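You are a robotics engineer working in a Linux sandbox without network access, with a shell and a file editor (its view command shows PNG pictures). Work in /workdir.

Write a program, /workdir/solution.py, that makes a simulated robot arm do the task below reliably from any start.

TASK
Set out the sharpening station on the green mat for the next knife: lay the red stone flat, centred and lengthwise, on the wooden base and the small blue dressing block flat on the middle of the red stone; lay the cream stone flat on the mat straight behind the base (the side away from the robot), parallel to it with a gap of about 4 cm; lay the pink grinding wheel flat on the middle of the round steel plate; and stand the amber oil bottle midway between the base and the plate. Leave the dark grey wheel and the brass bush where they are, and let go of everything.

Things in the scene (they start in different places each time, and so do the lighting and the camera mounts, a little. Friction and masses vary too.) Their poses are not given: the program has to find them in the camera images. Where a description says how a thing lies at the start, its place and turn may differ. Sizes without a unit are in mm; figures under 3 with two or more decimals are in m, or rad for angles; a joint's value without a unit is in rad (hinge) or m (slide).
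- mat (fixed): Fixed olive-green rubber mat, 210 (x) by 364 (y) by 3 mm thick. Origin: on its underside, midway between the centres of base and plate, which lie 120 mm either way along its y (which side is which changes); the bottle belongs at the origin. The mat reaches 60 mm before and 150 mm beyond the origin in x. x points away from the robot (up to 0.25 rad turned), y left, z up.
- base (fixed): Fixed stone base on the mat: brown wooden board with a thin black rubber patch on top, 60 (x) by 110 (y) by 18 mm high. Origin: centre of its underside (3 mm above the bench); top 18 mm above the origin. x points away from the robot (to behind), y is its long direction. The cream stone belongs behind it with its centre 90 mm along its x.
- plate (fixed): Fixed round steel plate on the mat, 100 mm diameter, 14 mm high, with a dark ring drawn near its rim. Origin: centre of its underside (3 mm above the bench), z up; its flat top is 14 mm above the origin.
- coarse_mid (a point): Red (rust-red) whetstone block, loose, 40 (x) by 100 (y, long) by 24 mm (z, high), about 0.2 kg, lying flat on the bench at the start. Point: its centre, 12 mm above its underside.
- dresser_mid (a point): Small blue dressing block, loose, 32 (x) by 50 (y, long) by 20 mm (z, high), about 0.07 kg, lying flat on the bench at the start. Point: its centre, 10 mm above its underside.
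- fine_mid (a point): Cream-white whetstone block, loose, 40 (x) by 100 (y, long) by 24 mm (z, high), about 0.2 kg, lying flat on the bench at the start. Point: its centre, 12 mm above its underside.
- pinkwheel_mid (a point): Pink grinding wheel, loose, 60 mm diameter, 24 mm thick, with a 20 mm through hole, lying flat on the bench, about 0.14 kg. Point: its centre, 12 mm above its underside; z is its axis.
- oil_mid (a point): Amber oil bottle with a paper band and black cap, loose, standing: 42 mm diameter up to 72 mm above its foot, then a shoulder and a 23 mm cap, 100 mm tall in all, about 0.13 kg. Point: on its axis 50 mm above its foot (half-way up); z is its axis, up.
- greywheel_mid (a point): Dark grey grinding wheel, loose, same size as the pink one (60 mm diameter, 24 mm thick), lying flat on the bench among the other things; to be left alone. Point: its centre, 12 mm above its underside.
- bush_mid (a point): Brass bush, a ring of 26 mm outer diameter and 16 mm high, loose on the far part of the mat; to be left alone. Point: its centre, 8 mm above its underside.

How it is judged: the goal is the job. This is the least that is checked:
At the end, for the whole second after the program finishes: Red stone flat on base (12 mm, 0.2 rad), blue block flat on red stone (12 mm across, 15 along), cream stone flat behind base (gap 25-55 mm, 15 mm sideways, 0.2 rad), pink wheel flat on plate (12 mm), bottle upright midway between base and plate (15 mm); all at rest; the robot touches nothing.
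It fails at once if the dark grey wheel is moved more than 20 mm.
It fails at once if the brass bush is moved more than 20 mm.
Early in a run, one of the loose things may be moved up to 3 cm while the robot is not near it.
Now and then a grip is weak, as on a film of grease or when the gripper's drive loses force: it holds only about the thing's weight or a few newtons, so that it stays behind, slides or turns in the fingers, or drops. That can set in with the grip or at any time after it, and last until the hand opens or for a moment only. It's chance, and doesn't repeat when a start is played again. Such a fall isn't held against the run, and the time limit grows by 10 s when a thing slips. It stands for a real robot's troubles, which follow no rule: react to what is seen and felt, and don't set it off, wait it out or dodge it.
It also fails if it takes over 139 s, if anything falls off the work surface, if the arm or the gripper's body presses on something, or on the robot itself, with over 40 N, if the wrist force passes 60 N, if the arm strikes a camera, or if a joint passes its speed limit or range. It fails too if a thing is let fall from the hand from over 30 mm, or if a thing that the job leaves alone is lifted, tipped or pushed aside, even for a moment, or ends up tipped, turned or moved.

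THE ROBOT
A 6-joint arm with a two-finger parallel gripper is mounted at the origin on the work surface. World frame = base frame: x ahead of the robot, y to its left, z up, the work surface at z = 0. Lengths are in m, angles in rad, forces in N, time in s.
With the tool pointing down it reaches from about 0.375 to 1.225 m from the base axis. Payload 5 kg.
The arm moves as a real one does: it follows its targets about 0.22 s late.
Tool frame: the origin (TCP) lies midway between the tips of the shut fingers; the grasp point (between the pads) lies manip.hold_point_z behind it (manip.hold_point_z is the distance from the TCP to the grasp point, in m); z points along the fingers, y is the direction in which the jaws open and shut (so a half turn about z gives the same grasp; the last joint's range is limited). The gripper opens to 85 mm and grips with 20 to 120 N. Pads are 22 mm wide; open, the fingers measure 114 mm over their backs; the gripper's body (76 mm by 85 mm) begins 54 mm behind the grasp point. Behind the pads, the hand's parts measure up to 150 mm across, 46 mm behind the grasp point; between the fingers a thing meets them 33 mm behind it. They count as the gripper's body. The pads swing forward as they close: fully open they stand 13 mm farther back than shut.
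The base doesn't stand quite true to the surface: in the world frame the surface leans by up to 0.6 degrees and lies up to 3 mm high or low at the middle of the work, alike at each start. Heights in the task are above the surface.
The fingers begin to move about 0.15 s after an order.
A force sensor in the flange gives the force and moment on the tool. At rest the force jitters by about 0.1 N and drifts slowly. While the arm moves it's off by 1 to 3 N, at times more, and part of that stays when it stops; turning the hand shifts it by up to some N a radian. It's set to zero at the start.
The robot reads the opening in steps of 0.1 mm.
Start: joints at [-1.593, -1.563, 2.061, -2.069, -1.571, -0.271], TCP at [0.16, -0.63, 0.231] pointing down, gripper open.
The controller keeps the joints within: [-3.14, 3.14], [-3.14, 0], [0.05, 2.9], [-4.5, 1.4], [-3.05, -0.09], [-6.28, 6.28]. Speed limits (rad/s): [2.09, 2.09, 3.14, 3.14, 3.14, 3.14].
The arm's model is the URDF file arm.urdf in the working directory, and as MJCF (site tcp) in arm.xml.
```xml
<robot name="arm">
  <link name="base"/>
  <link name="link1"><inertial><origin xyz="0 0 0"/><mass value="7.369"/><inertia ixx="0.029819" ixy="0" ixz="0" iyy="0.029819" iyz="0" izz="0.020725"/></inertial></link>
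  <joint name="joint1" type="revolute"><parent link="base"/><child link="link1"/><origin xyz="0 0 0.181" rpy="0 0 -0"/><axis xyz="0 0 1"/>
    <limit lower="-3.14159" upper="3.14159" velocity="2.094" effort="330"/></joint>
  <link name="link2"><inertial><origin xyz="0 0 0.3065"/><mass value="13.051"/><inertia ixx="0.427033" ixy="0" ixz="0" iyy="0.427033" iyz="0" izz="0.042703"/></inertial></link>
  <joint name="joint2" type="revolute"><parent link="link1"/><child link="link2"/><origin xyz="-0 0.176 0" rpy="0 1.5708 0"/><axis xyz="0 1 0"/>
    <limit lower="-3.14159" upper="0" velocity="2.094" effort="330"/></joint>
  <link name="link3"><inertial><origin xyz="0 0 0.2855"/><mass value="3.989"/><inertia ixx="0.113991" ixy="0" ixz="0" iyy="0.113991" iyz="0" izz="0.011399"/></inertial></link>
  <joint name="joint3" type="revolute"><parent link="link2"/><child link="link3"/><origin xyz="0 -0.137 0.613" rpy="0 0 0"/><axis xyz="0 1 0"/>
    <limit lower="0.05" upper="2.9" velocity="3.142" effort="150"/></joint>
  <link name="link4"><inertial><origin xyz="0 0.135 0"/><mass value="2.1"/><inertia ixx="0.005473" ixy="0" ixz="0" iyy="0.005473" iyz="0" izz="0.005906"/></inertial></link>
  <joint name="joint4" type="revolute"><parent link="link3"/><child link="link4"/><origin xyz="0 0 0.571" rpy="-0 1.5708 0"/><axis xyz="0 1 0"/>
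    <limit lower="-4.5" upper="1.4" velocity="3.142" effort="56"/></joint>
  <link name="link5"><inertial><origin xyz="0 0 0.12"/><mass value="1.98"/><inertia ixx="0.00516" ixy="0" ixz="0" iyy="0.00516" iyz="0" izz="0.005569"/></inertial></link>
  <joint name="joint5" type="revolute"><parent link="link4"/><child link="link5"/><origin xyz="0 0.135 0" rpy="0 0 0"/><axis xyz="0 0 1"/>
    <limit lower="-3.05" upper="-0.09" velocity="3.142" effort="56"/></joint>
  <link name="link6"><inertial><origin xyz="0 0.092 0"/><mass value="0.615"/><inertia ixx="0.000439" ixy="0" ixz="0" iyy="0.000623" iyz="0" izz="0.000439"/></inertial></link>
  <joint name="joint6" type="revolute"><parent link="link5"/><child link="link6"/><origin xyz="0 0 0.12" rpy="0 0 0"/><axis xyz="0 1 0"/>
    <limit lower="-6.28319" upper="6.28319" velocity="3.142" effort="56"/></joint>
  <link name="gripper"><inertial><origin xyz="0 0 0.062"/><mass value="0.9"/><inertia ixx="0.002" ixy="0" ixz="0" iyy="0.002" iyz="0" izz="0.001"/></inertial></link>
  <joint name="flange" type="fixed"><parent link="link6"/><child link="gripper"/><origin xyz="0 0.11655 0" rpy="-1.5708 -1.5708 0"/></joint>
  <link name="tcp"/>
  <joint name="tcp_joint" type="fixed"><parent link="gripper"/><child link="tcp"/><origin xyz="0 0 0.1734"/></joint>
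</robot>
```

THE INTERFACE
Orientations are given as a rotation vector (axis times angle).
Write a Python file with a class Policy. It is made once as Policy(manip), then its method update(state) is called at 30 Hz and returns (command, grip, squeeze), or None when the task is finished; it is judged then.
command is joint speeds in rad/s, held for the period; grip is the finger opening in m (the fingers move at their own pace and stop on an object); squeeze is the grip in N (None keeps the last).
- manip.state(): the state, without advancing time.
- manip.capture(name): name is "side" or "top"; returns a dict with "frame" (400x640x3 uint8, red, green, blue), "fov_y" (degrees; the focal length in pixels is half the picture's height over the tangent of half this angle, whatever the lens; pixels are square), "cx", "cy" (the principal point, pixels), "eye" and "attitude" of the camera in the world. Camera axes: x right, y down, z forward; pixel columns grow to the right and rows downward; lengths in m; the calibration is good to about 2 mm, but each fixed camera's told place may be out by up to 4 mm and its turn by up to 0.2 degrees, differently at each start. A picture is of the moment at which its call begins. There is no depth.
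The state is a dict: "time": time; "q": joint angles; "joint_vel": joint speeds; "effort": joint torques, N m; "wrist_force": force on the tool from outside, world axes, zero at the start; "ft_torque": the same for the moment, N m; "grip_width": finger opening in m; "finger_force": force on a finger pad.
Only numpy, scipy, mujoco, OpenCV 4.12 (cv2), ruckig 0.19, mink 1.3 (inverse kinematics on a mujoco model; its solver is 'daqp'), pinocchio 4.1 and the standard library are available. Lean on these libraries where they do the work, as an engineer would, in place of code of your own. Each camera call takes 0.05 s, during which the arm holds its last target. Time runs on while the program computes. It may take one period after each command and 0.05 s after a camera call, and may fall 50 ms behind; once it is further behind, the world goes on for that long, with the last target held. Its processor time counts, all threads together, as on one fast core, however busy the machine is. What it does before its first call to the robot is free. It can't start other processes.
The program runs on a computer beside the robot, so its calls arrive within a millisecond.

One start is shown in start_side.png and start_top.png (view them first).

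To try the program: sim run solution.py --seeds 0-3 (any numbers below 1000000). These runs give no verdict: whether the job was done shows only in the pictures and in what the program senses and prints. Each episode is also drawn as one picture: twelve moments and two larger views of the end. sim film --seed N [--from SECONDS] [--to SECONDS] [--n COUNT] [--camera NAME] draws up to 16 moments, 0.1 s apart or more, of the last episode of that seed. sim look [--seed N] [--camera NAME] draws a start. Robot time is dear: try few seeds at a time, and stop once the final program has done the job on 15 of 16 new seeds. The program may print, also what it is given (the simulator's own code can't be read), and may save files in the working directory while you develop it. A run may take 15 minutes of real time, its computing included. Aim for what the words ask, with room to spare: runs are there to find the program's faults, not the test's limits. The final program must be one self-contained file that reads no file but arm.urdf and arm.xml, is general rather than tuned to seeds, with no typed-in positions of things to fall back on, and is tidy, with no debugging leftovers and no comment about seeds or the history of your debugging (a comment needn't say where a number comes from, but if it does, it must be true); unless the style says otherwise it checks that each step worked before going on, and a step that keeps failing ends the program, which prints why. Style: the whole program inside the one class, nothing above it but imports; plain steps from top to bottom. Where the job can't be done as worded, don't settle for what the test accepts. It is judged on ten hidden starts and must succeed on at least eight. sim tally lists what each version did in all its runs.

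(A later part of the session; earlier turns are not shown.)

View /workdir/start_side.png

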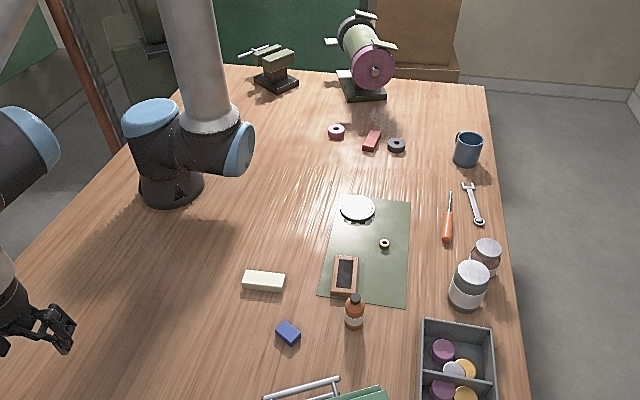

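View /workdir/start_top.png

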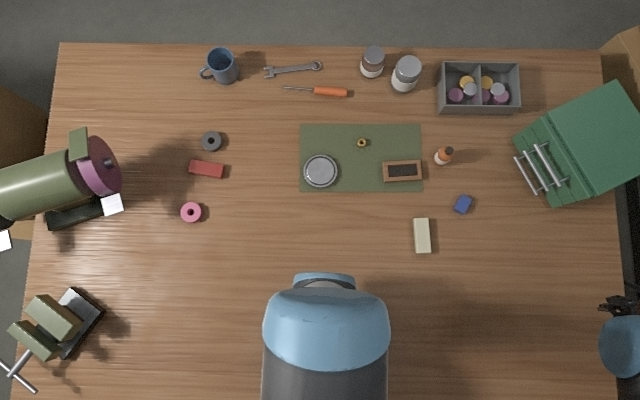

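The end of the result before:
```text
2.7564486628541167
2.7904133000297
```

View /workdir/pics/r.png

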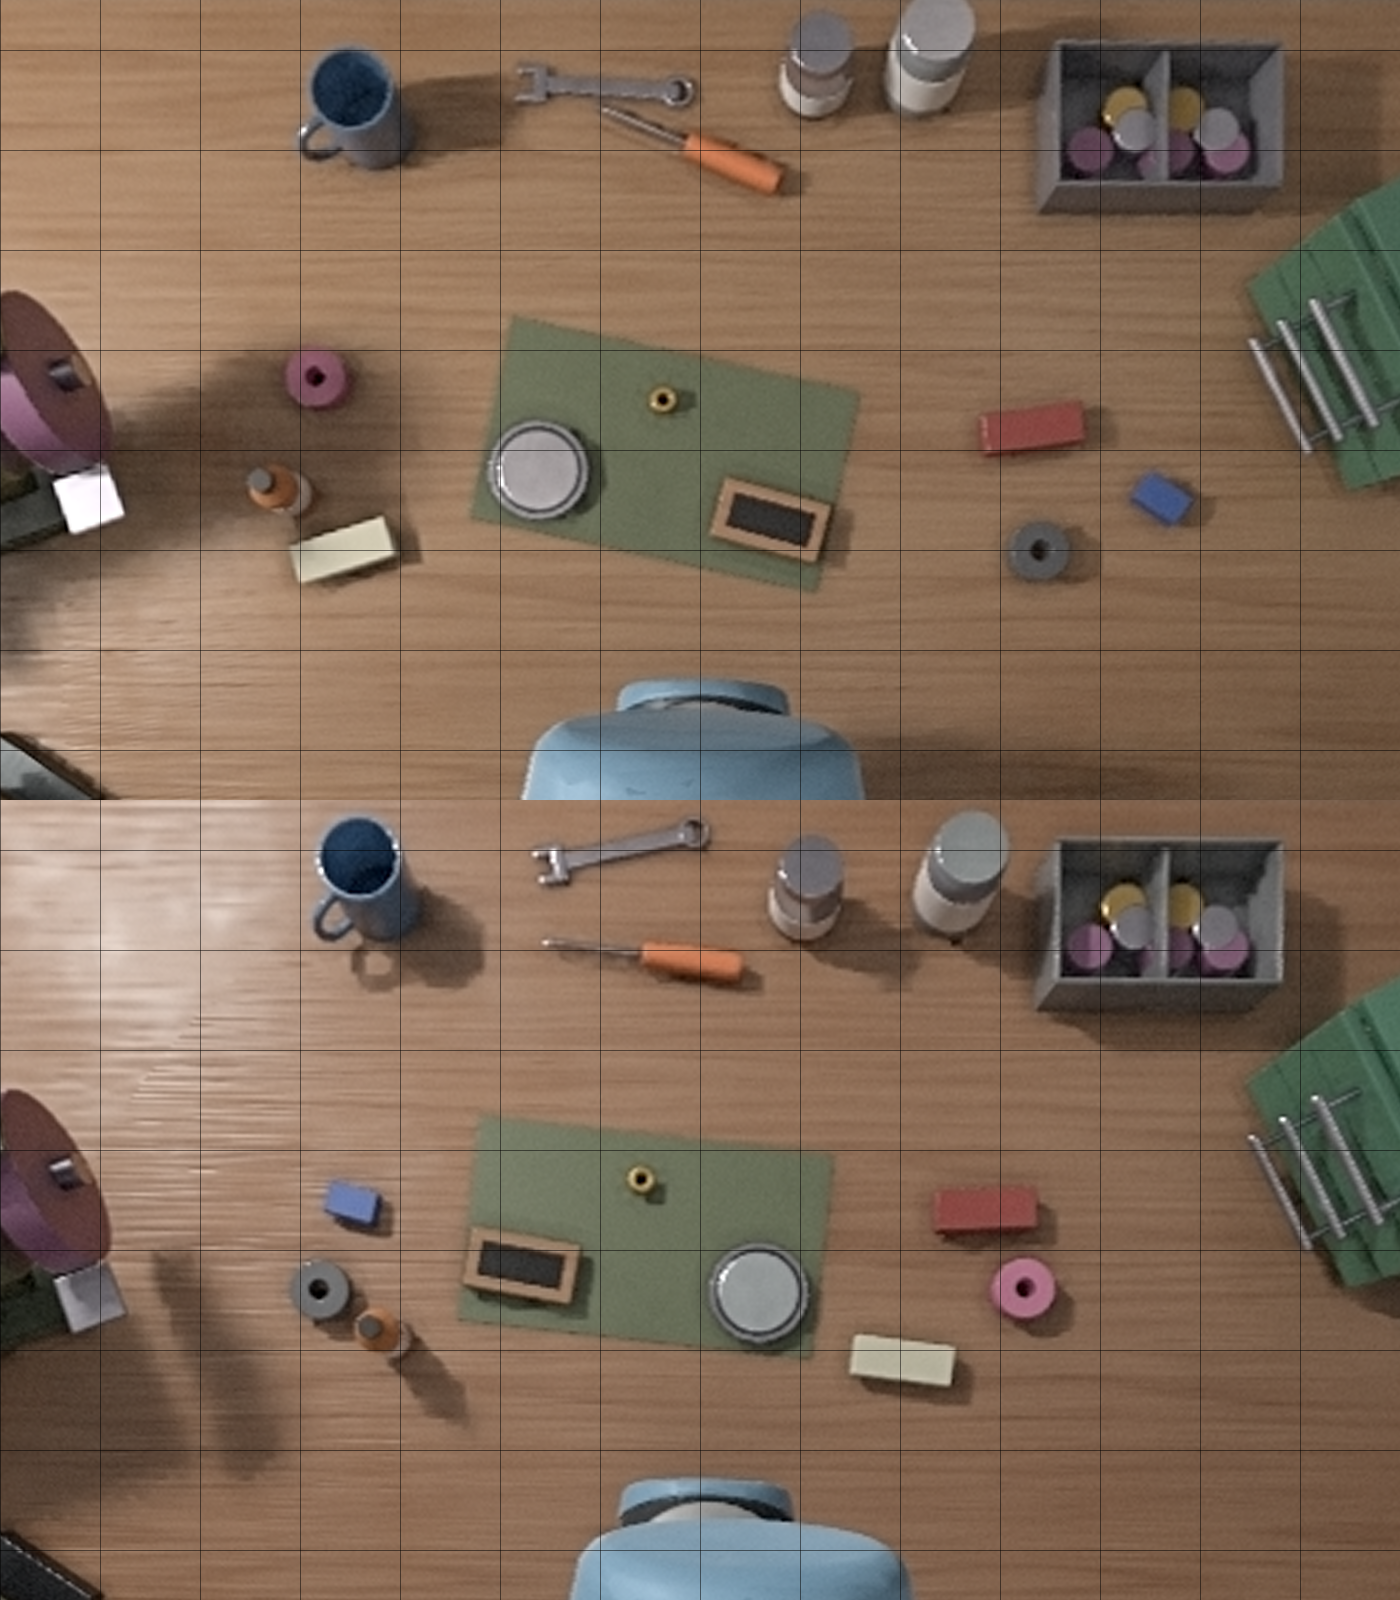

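```bash
cd /workdir; cat > dev/touch.py <<'E'
import numpy as np, pickle, mujoco, mink, time
from scipy.spatial.transform import Rotation as R
class Policy:
    def __init__(s, manip):
        s.m=manip; s.model=mujoco.MjModel.from_xml_path('arm.xml'); s.cfg=mink.Configuration(s.model); s.fk=mink.Configuration(s.model)
        s.task=mink.FrameTask('tcp','site',1,1)
        s.st=manip.state(); s.q=s.st['q'].copy(); s.cfg.update(s.q); s.grip=0.; s.log=[]; s.pics=[]
        T=s.cfg.get_transform_frame_to_world('tcp','site'); s.p=T.translation().copy(); s.R=T.rotation(); print(s.p,s.R.as_matrix())
        s.g=s.run()
    def pos(s):
        s.fk.update(s.st['q']); return s.fk.get_transform_frame_to_world('tcp','site').translation()
    def step(s,p):
        s.p=np.array(p); s.task.set_target(mink.SE3.from_rotation_and_translation(s.R,s.p))
        for _ in range(2): s.cfg.integrate_inplace(mink.solve_ik(s.cfg,[s.task],1.,'daqp',1e-6),1.)
        v=(s.cfg.q-s.q)*30; s.q=s.cfg.q.copy()
        s.log.append(np.r_[s.st['time'],s.p,s.pos(),s.st['wrist_force'],s.st['grip_width'],s.st['finger_force']])
        yield v,s.grip,40
    def move(s,p,T):
        a=s.p.copy()
        for u in np.linspace(0,1,int(T*30)): yield from s.step(a+(np.array(p)-a)*(10*u**3-15*u**4+6*u**5))
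    def run(s):
        for (x,y),v,g in (((0.38,-0.2),0.005,0),((0.70,-0.3),0.01,0),((0.70,0.3),0.015,0),((0.38,0.15),0.01,0),((0.38,0.15),0.01,0.06),((0.38,0.15),0.01,0.085)):
            s.grip=g
            if abs(x-s.p[0])+abs(y-s.p[1])>0.01:
                yield from s.move((x,y,0.15),1.8)
                s.pics.append({n:s.m.capture(n) for n in('top','side')})
                yield from s.move((x,y,0.012),1)
            else: yield from s.move((x,y,0.008),0.6)
            yield from s.move(s.p,0.5)
            f0=s.st['wrist_force'][2]
            while s.st['wrist_force'][2]-f0<2 and s.p[2]>-0.025: yield from s.step(s.p-[0,0,v/30])
            print(x,y,v,g,s.pos(),s.p,s.st['time'])
            yield from s.step(s.pos())
            yield from s.move(s.p,0.5)
            s.pics.append({n:s.m.capture(n) for n in('top','side')})
            yield from s.move(s.p+[0,0,0.14 if y!=0.15 else 0.02],0.9)
        pickle.dump((np.array(s.log),s.pics),open('data/touch.pkl','wb'))
    def update(s, st):
        s.st=st; return next(s.g,None)
E
sim run dev/touch.py --seeds 3
python - <<'E'
import pickle,numpy as np,cv2
np.set_printoptions(precision=4,suppress=True,linewidth=200)
L,P=pickle.load(open('data/touch.pkl','rb'))
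print(L[:70:3])
for i in range(1,len(L)):
    if L[i,3]-L[i-1,3]>0.0008 and L[i-1,3]<L[i-2,3] : print(L[i-4:i+14][:,[0,3,6,9,10]]*[1,1000,1000,1,1000]);print()
cv2.imwrite('pics/t.png',np.vstack([np.hstack([P[i]['top']['frame'],P[i]['side']['frame']]) for i in (1,3,5,9)])[...,::-1])
E
```

View /workdir/pics/t.png

```text
seed 3: stopped at 25.05 s: the force at the wrist passed 60 N (25.05 s)
  peaks (forces smoothed over 0.04 s; joint_speed as a share of its limit): {'wrist_N': 62.62, 'joint_speed': 0.42}
  printed:
    [ 0.16005368 -0.63000682  0.23134298] [[ 2.46243403e-01 -9.69208020e-01 -3.11784866e-06]
     [-9.69208016e-01 -2.46243401e-01 -9.63991382e-05]
     [ 9.26630682e-05  2.67594957e-05 -9.99999995e-01]]
    0.38 -0.2 0.005 0 [ 0.38003122 -0.200026   -0.0020667 ] [ 0.38       -0.2        -0.00316667] 6.4333
    0.7 -0.3 0.01 0 [ 0.70007132 -0.30003203  0.00124911] [ 0.7   -0.3   -0.001] 12.6667
    0.7 0.3 0.015 0 [0.70001961 0.30000257 0.00222516] [ 0.7    0.3   -0.001] 18.4667
    0.38 0.15 0.01 0 [ 0.38001133  0.14999864 -0.00151877] [ 0.38        0.15       -0.00366667] 24.9667
seed 3 drawn, picture: /workdir/pics/film_19_3.png
1 run
Traceback (most recent call last):
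  File "<stdin>", line 3, in <module>
FileNotFoundError: [Errno 2] No such file or directory: 'data/touch.pkl'
```

```text
The path /workdir/pics/t.png does not exist. Please provide a valid path.
```

```bash
cd /workdir; sed -i 's/for (x,y),v,g in .*/for (x,y),v,g in (((0.38,-0.2),0.005,0),((0.70,0.3),0.005,0.06),((0.38,0.15),0.005,0.04),((0.38,0.15),0.005,0.085)):/; s/^        pickle.dump/            pickle.dump/' dev/touch.py
sim run dev/touch.py --seeds 3
python - <<'E'
import pickle,numpy as np,cv2
np.set_printoptions(precision=3,suppress=True,linewidth=200)
L,P=pickle.load(open('data/touch.pkl','rb'))
print(L[:70:2])
for i in range(1,len(L)):
    if L[i,3]-L[i-1,3]>0.0005 and L[i-1,3]<L[i-2,3] : print(L[i-4:i+14][:,[0,3,6,9,10]]*[1,1000,1000,1,1000]);print()
cv2.imwrite('pics/t.png',np.vstack([np.hstack([P[i]['top']['frame'],P[i]['side']['frame']]) for i in (0,1,3,5)])[...,::-1])
E
```

View /workdir/pics/t.png

```text
seed 3: ran (32.57 s)
  peaks (forces smoothed over 0.04 s; joint_speed as a share of its limit): {'wrist_N': 40.93, 'joint_speed': 0.58}
  printed:
    [ 0.16005368 -0.63000682  0.23134298] [[ 2.46243403e-01 -9.69208020e-01 -3.11784866e-06]
     [-9.69208016e-01 -2.46243401e-01 -9.63991382e-05]
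     [ 9.26630682e-05  2.67594957e-05 -9.99999995e-01]]
    0.38 -0.2 0.005 0 [ 0.38003122 -0.200026   -0.0020667 ] [ 0.38       -0.2        -0.00316667] 6.4333
    0.7 0.3 0.005 0.06 [ 0.70000568  0.29999757 -0.00242268] [ 0.7     0.3    -0.0035] 14.4667
    0.38 0.15 0.005 0.04 [ 0.38000171  0.14999901 -0.00275966] [ 0.38        0.15       -0.00383333] 22.5667
    0.38 0.15 0.005 0.085 [ 0.3799788   0.15000499 -0.01359454] [ 0.38        0.15       -0.01466667] 29.7333
seed 3 drawn, picture: /workdir/pics/film_20_3.png
1 run
[[ 0.     0.16  -0.63   0.231  0.16  -0.63   0.231  0.     0.     0.     0.085  0.   ]
 [ 0.067  0.16  -0.63   0.231  0.16  -0.63   0.231 -0.033 -0.063  0.04   0.085  0.   ]
 [ 0.133  0.161 -0.628  0.231  0.16  -0.63   0.231 -0.115 -0.057 -0.046  0.085  0.   ]
 [ 0.2    0.163 -0.625  0.23   0.16  -0.63   0.231 -0.115 -0.309  0.317  0.08   0.   ]
 [ 0.267  0.166 -0.618  0.229  0.16  -0.629  0.231 -0.347 -0.005  0.138  0.071  0.   ]
 [ 0.333  0.171 -0.609  0.227  0.161 -0.628  0.231 -0.426 -1.203  0.431  0.061  0.   ]
 [ 0.4    0.178 -0.596  0.225  0.163 -0.625  0.23  -0.657 -1.377 -0.372  0.052  0.   ]
 [ 0.467  0.186 -0.579  0.222  0.166 -0.619  0.229 -1.081 -2.498 -0.335  0.041  0.   ]
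 [ 0.533  0.196 -0.559  0.218  0.17  -0.611  0.228 -0.822 -2.249  0.039  0.031  0.   ]
 [ 0.6    0.208 -0.536  0.214  0.176 -0.6    0.226 -1.184 -1.019 -0.223  0.02   0.   ]
 [ 0.667  0.221 -0.51   0.209  0.183 -0.586  0.223 -0.402 -1.103 -0.548  0.01   0.   ]
 [ 0.733  0.236 -0.482  0.203  0.192 -0.568  0.22  -0.927 -1.261 -0.692  0.001  0.   ]
 [ 0.8    0.251 -0.453  0.198  0.203 -0.548  0.216 -0.694 -1.144 -1.299  0.     0.   ]
 [ 0.867  0.266 -0.423  0.192  0.216 -0.524  0.212  0.591 -0.611 -1.204  0.     0.   ]
 [ 0.933  0.282 -0.392  0.186  0.229 -0.499  0.207 -0.75  -1.311 -0.243  0.     0.   ]
 [ 1.     0.297 -0.362  0.181  0.244 -0.471  0.202 -0.792 -0.755 -0.8    0.     0.   ]
 [ 1.067  0.312 -0.334  0.175  0.259 -0.443  0.197 -0.347 -0.48  -1.261  0.     0.   ]
 [ 1.133  0.325 -0.307  0.17   0.274 -0.414  0.191 -0.003  0.085 -1.031  0.     0.   ]
 [ 1.2    0.338 -0.282  0.166  0.289 -0.384  0.186 -0.426 -0.604 -1.238  0.     0.   ]
 [ 1.267  0.349 -0.261  0.161  0.304 -0.356  0.18   0.384  0.404  0.125  0.     0.   ]
 [ 1.333  0.358 -0.242  0.158  0.318 -0.329  0.175  0.021 -0.402 -0.086  0.     0.   ]
 [ 1.4    0.366 -0.227  0.155  0.331 -0.304  0.17   0.221 -0.292 -1.122  0.     0.   ]
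 [ 1.467  0.372 -0.216  0.153  0.342 -0.281  0.165  0.851  0.23  -0.748  0.     0.   ]
 [ 1.533  0.376 -0.208  0.152  0.352 -0.261  0.161 -0.038 -0.433 -0.948  0.     0.   ]
 [ 1.6    0.378 -0.203  0.151  0.36  -0.244  0.158  0.074 -0.604  0.282  0.     0.   ]
 [ 1.667  0.38  -0.201  0.15   0.366 -0.23   0.156 -0.547  0.622 -0.939  0.     0.   ]
 [ 1.733  0.38  -0.2    0.15   0.371 -0.219  0.154  1.407 -0.421  0.164  0.     0.   ]
 [ 1.8    0.38  -0.2    0.15   0.375 -0.212  0.152  0.308 -0.228 -0.914  0.     0.   ]
 [ 1.967  0.38  -0.2    0.15   0.379 -0.203  0.151  0.405 -0.913 -0.829  0.     0.   ]
 [ 2.033  0.38  -0.2    0.147  0.379 -0.202  0.15  -0.12  -0.538 -1.007  0.     0.   ]
 [ 2.1    0.38  -0.2    0.141  0.38  -0.201  0.15  -0.52  -0.742 -0.842  0.     0.   ]
 [ 2.167  0.38  -0.2    0.132  0.38  -0.201  0.149 -0.623 -0.784  0.043  0.     0.   ]
 [ 2.233  0.38  -0.2    0.119  0.38  -0.2    0.147 -0.526  0.189  0.845  0.     0.   ]
 [ 2.3    0.38  -0.2    0.103  0.38  -0.2    0.142  0.173 -0.515  0.779  0.     0.   ]
 [ 2.367  0.38  -0.2    0.085  0.38  -0.2    0.134  0.52  -0.076  0.82   0.     0.   ]]
[[ 6.3   -2.667 -1.426  0.365  0.   ]
 [ 6.333 -2.833 -1.596 -0.104  0.   ]
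 [ 6.367 -3.    -1.763 -0.046  0.   ]
 [ 6.4   -3.167 -1.93  -0.042  0.   ]
 [ 6.433 -2.067 -2.067 11.13   0.   ]
 [ 6.467 -2.067 -2.161 27.987  0.   ]
 [ 6.5   -2.067 -2.224 40.56   0.   ]
 [ 6.533 -2.067 -2.221 41.818  0.   ]
 [ 6.567 -2.067 -2.185 34.97   0.   ]
 [ 6.6   -2.067 -2.141 27.844  0.   ]
 [ 6.633 -2.067 -2.115 21.855  0.   ]
 [ 6.667 -2.067 -2.094 17.726  0.   ]
 [ 6.7   -2.067 -2.072 14.472  0.   ]
 [ 6.733 -2.067 -2.055 12.029  0.   ]
 [ 6.767 -2.067 -2.048 10.488  0.   ]
 [ 6.8   -2.067 -2.04   9.455  0.   ]
 [ 6.833 -2.067 -2.033  8.68  -0.   ]
 [ 6.867 -2.067 -2.029  7.8   -0.   ]]

[[14.333 -3.    -1.762 -0.15  59.94 ]
 [14.367 -3.167 -1.923 -0.374 59.94 ]
 [14.4   -3.333 -2.094 -0.544 59.94 ]
 [14.433 -3.5   -2.265 -0.255 59.94 ]
 [14.467 -2.423 -2.423  2.399 59.94 ]
 [14.5   -2.423 -2.497  6.089 59.94 ]
 [14.533 -2.423 -2.544  9.284 59.94 ]
 [14.567 -2.423 -2.551  8.984 59.94 ]
 [14.6   -2.423 -2.516  7.23  59.94 ]
 [14.633 -2.423 -2.485  5.435 59.94 ]
 [14.667 -2.423 -2.46   3.955 59.94 ]
 [14.7   -2.423 -2.441  3.067 59.94 ]
 [14.733 -2.423 -2.428  2.315 59.94 ]
 [14.767 -2.423 -2.416  1.585 59.94 ]
 [14.8   -2.423 -2.409  1.383 59.94 ]
 [14.833 -2.423 -2.4    1.052 59.94 ]
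 [14.867 -2.423 -2.391  0.883 59.94 ]
 [14.9   -2.423 -2.394  0.639 59.94 ]]

[[22.433 -3.333 -2.092  0.159 39.96 ]
 [22.467 -3.5   -2.259  0.111 39.96 ]
 [22.5   -3.667 -2.429 -0.05  39.96 ]
 [22.533 -3.833 -2.595 -0.175 39.96 ]
 [22.567 -2.76  -2.76   2.723 39.96 ]
 [22.6   -2.76  -2.867 11.162 39.96 ]
 [22.633 -2.76  -2.952 18.529 39.96 ]
 [22.667 -2.76  -2.973 20.702 39.96 ]
 [22.7   -2.76  -2.95  18.442 39.96 ]
 [22.733 -2.76  -2.912 15.171 39.96 ]
 [22.767 -2.76  -2.872 11.863 39.96 ]
 [22.8   -2.76  -2.842  9.229 39.96 ]
 [22.833 -2.76  -2.816  7.015 39.96 ]
 [22.867 -2.76  -2.795  5.302 39.96 ]
 [22.9   -2.76  -2.783  4.495 39.96 ]
 [22.933 -2.76  -2.771  3.471 39.96 ]
 [22.967 -2.76  -2.763  3.073 39.96 ]
 [23.    -2.76  -2.758  2.54  39.96 ]]

[[ 29.6   -14.167 -12.925   0.64   84.952]
 [ 29.633 -14.333 -13.096   0.85   84.952]
 [ 29.667 -14.5   -13.263   1.211  84.952]
 [ 29.7   -14.667 -13.432   1.305  84.952]
 [ 29.733 -13.595 -13.595   1.739  84.952]
 [ 29.767 -13.595 -13.763   1.567  84.952]
 [ 29.8   -13.595 -13.92    2.071  84.952]
 [ 29.833 -13.595 -14.002   3.359  84.952]
 [ 29.867 -13.595 -13.984   2.681  84.952]
 [ 29.9   -13.595 -13.944   1.6    84.952]
 [ 29.933 -13.595 -13.893   1.374  84.952]
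 [ 29.967 -13.595 -13.845   1.344  84.952]
 [ 30.    -13.595 -13.8     0.888  84.952]
 [ 30.033 -13.595 -13.766   0.925  84.952]
 [ 30.067 -13.595 -13.735   0.813  84.952]
 [ 30.1   -13.595 -13.715   0.489  84.952]
 [ 30.133 -13.595 -13.697   0.311  84.952]
 [ 30.167 -13.595 -13.683   0.54   84.952]]
```

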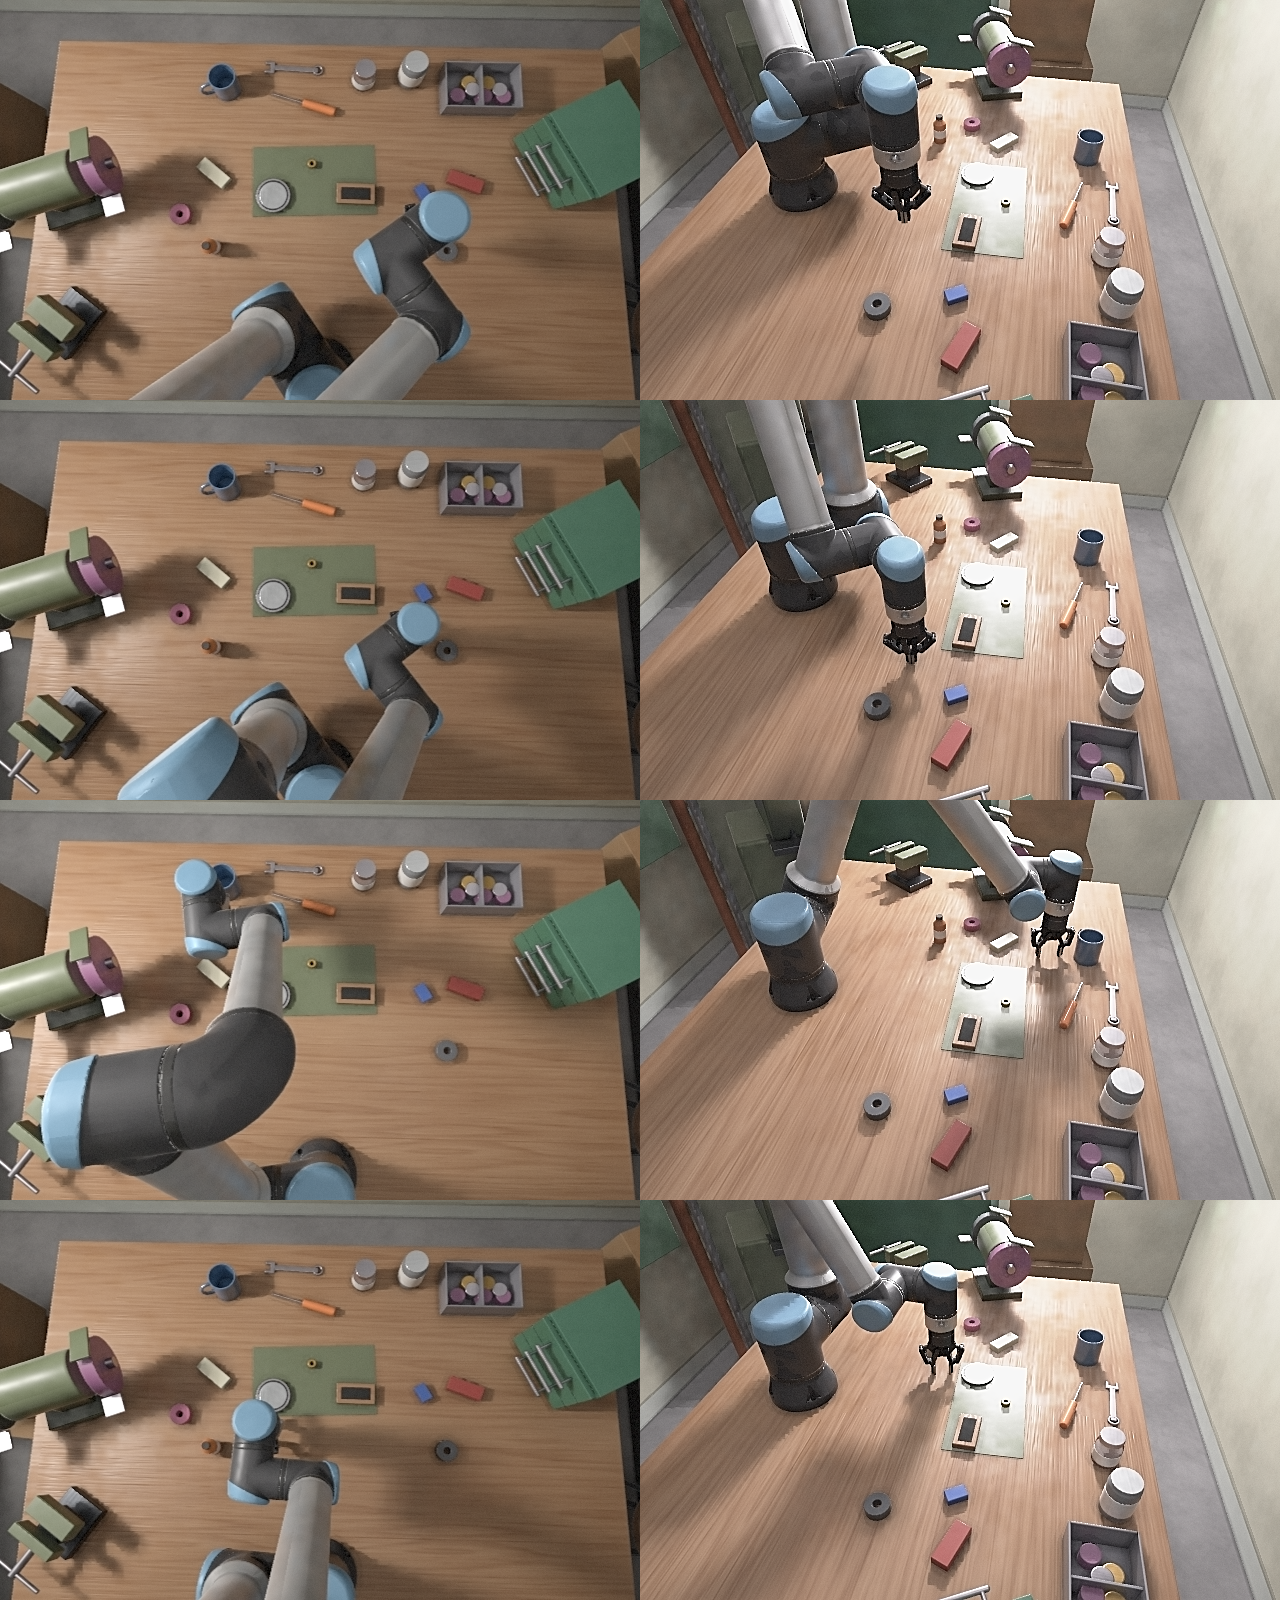

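```bash
cd /workdir; cat > dev/col.py <<'E'
import pickle,cv2,numpy as np
np.set_printoptions(precision=2,suppress=True,linewidth=220)
# hand-read pixels in the montage: red, blue, cream, pink, grey, bottle, plate
P={0:[(215,150),(209,232),(182,263),(443,260),(440,210),(404,160),(270,176)],
1:[(395,211),(462,184),(174,191),(191,273),(426,144),(227,146),(300,176)],
2:[(227,184),(417,167),(186,253),(464,235),(433,257),(148,205),(281,206)],
3:[(465,181),(424,193),(214,172),(174,214),(440,250),(211,246),(272,195)],
4:[(436,204),(481,232),(194,223),(188,164),(431,246),(175,199),(265,201)],
5:[(414,182),(195,182),(388,234),(423,208),(176,212),(203,226),(336,211)],
6:[(221,196),(421,256),(435,191),(167,264),(463,213),(199,230),(380,227)],
7:[(175,230),(233,246),(468,238),(393,200),(215,157),(415,253),(257,208)],
8:[(206,251),(434,160),(403,211),(177,206),(188,155),(421,233),(365,181)],
9:[(411,184),(203,238),(442,240),(182,172),(202,205),(421,213),(355,203)],
10:[(414,201),(178,237),(200,151),(210,204),(431,150),(447,243),(262,166)],
11:[(221,221),(218,155),(465,176),(207,188),(425,190),(445,263),(370,206)],
12:[(456,244),(452,180),(220,151),(156,228),(417,153),(188,242),(271,184)],
13:[(250,162),(206,197),(465,183),(166,210),(436,254),(451,159),(314,188)],
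14:[(224,138),(407,166),(449,227),(400,242),(182,203),(161,245),(369,205)],
15:[(180,248),(187,206),(472,224),(214,174),(429,196),(417,153),(346,208)]}
rows=[];T=[]
for s,ps in P.items():
    d=pickle.load(open(f'data/s{s}.pkl','rb'));im=d['top'][0]['frame']
    w=np.median(im[120:270,140:480].reshape(-1,3),0)
    g=im.astype(float);m=np.median(im[(g[...,1]>g[...,0]+4)&(g[...,1]>g[...,2]+15)&(np.abs(np.arange(640)-320)<80)],0)
    cs=[w,m]+[np.median(im[v-1:v+2,u-1:u+2].reshape(-1,3),0) for u,v in ps]
    print(s,w,' | '.join(str(np.array([np.log(c[0]/c[1]),np.log(c[2]/c[1]),np.log(c.sum()/w.sum())])) for c in cs))
    u,v=ps[5];rows.append(cv2.resize(im[v-20:v+20,u-20:u+20],None,fx=8,fy=8,interpolation=cv2.INTER_CUBIC))
cv2.imwrite('pics/b.png',np.vstack([np.hstack(rows[i:i+4]) for i in range(0,16,4)])[...,::-1])
a=[]
for s,(u,v) in ((0,(351,277)),(7,(256,262)),(13,(346,335)),(10,(228,306))):
    im=pickle.load(open(f'data/s{s}.pkl','rb'))['side'][0]['frame'];a.append(cv2.resize(im[v-30:v+30,u-20:u+20],None,fx=8,fy=8,interpolation=cv2.INTER_CUBIC))
cv2.imwrite('pics/b2.png',np.hstack(a)[...,::-1])
E
python dev/col.py
```

View /workdir/pics/b.png

View /workdir/pics/b2.png

```text
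0 [150. 120.  93.] [ 0.22 -0.25  0.  ] | [-0.04 -0.23 -0.09] | [ 0.7  -0.07 -0.06] | [-0.21  0.39  0.12] | [ 0.03 -0.11  0.58] | [0.44 0.17 0.24] | [ 0.    0.01 -0.2 ] | [ 0.42 -0.42  0.09] | [ 0.02 -0.01  0.41]
1 [145. 117.  90.] [ 0.21 -0.26  0.  ] | [-0.04 -0.21 -0.01] | [ 0.69 -0.08 -0.17] | [-0.29  0.44 -0.07] | [ 0.03 -0.13  0.48] | [0.43 0.15 0.23] | [ 0.    0.   -0.15] | [ 0.47 -0.48 -0.43] | [-0.02 -0.03  0.38]
2 [141. 111.  86.] [ 0.24 -0.26  0.  ] | [-0.04 -0.23 -0.07] | [ 0.64 -0.06  0.01] | [-0.27  0.48 -0.07] | [ 0.03 -0.11  0.58] | [0.47 0.19 0.19] | [ 0.    0.   -0.26] | [ 0.52 -0.53 -0.58] | [-0.01  0.01  0.3 ]
3 [142. 114.  90.] [ 0.22 -0.24  0.  ] | [-0.04 -0.23 -0.1 ] | [ 0.69 -0.08 -0.24] | [-0.27  0.44 -0.12] | [ 0.03 -0.12  0.39] | [ 0.43  0.16 -0.06] | [ 0.01  0.   -0.26] | [ 0.47 -0.49 -0.64] | [ 0.   -0.01  0.32]
4 [140. 111.  87.] [ 0.23 -0.24  0.  ] | [-0.05 -0.24 -0.13] | [ 0.66 -0.07 -0.22] | [-0.27  0.43 -0.18] | [ 0.03 -0.12  0.54] | [ 0.45  0.16 -0.12] | [ 0.02  0.01 -0.27] | [ 0.47 -0.47 -0.45] | [0.04 0.01 0.36]
5 [137. 110.  88.] [ 0.22 -0.22  0.  ] | [-0.05 -0.22 -0.07] | [ 0.64 -0.07 -0.18] | [-0.16  0.34  0.19] | [ 0.02 -0.13  0.43] | [0.43 0.17 0.21] | [0.   0.01 0.01] | [ 0.37 -0.47 -0.67] | [-0.03  0.    0.29]
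6 [147. 118.  92.] [ 0.22 -0.25  0.  ] | [-0.04 -0.22 -0.05] | [ 0.64 -0.09 -0.02] | [-0.14  0.38 -0.32] | [ 0.04 -0.12  0.43] | [0.41 0.16 0.37] | [ 0.05 -0.01 -0.32] | [ 0.43 -0.42 -0.27] | [0.01 0.   0.35]
7 [148. 114.  92.] [ 0.26 -0.21  0.  ] | [-0.05 -0.22 -0.13] | [ 0.51 -0.03  0.07] | [-0.24  0.44  0.01] | [ 0.04 -0.11  0.36] | [0.46 0.19 0.2 ] | [ 0.02  0.03 -0.18] | [ 0.38 -0.24 -0.39] | [0.01 0.02 0.42]
8 [144. 116.  88.] [ 0.22 -0.28  0.  ] | [-0.05 -0.24 -0.07] | [ 0.62 -0.07  0.01] | [-0.25  0.44 -0.06] | [ 0.03 -0.12  0.48] | [0.41 0.15 0.3 ] | [ 0.    0.   -0.46] | [ 0.35 -0.33  0.17] | [-0.02 -0.02  0.43]
9 [139. 110.  85.] [ 0.23 -0.26  0.  ] | [-0.05 -0.25 -0.12] | [ 0.7  -0.08 -0.21] | [-0.18  0.37  0.06] | [ 0.04 -0.14  0.35] | [0.39 0.13 0.41] | [ 0.02  0.   -0.03] | [ 0.44 -0.5  -0.15] | [ 0.04 -0.02  0.19]
10 [143. 114.  90.] [ 0.23 -0.24  0.  ] | [nan nan nan] | [ 0.68 -0.07 -0.17] | [-0.11  0.32  0.24] | [ 0.04 -0.12  0.46] | [0.39 0.13 0.39] | [ 0.01  0.01 -0.22] | [ 0.39 -0.33  0.12] | [0.01 0.01 0.31]
11 [150. 118.  89.] [ 0.24 -0.28  0.  ] | [-0.04 -0.24 -0.13] | [ 0.6  -0.08 -0.06] | [-0.21  0.39  0.09] | [ 0.03 -0.14  0.38] | [0.4  0.13 0.35] | [ 0.   -0.02 -0.3 ] | [ 0.38 -0.36  0.04] | [ 0.01 -0.03  0.24]
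12 [143. 112.  86.] [ 0.24 -0.26  0.  ] | [-0.05 -0.22 -0.18] | [ 0.67 -0.06 -0.3 ] | [-0.28  0.46 -0.18] | [ 0.04 -0.11  0.51] | [0.44 0.17 0.23] | [ 0.01  0.02 -0.28] | [ 0.47 -0.53 -0.56] | [ 0.01 -0.01  0.39]
13 [139. 112.  87.] [ 0.22 -0.25  0.  ] | [-0.05 -0.23 -0.12] | [ 0.52 -0.06  0.03] | [-0.11  0.31  0.17] | [ 0.03 -0.12  0.41] | [0.31 0.1  0.34] | [ 0.03  0.   -0.22] | [ 0.39 -0.42 -0.05] | [-0.02 -0.01  0.33]
14 [139. 110.  87.] [ 0.23 -0.23  0.  ] | [-0.05 -0.22 -0.09] | [ 0.54 -0.05  0.1 ] | [-0.27  0.45 -0.08] | [ 0.03 -0.12  0.41] | [0.44 0.19 0.23] | [0.03 0.   0.04] | [ 0.52 -0.56 -0.47] | [-0.01  0.02  0.17]
15 [146. 116.  89.] [ 0.23 -0.26  0.  ] | [nan nan nan] | [ 0.56 -0.08 -0.08] | [-0.09  0.31  0.09] | [ 0.04 -0.13  0.33] | [0.32 0.09 0.36] | [ 0.06 -0.03 -0.28] | [ 0.46 -0.47 -0.28] | [ 0.04 -0.01  0.24]
numpy/_core/fromnumeric.py:3860: RuntimeWarning: Mean of empty slice.
  return _methods._mean(a, axis=axis, dtype=dtype,
numpy/_core/_methods.py:136: RuntimeWarning: invalid value encountered in divide
  ret = um.true_divide(
```

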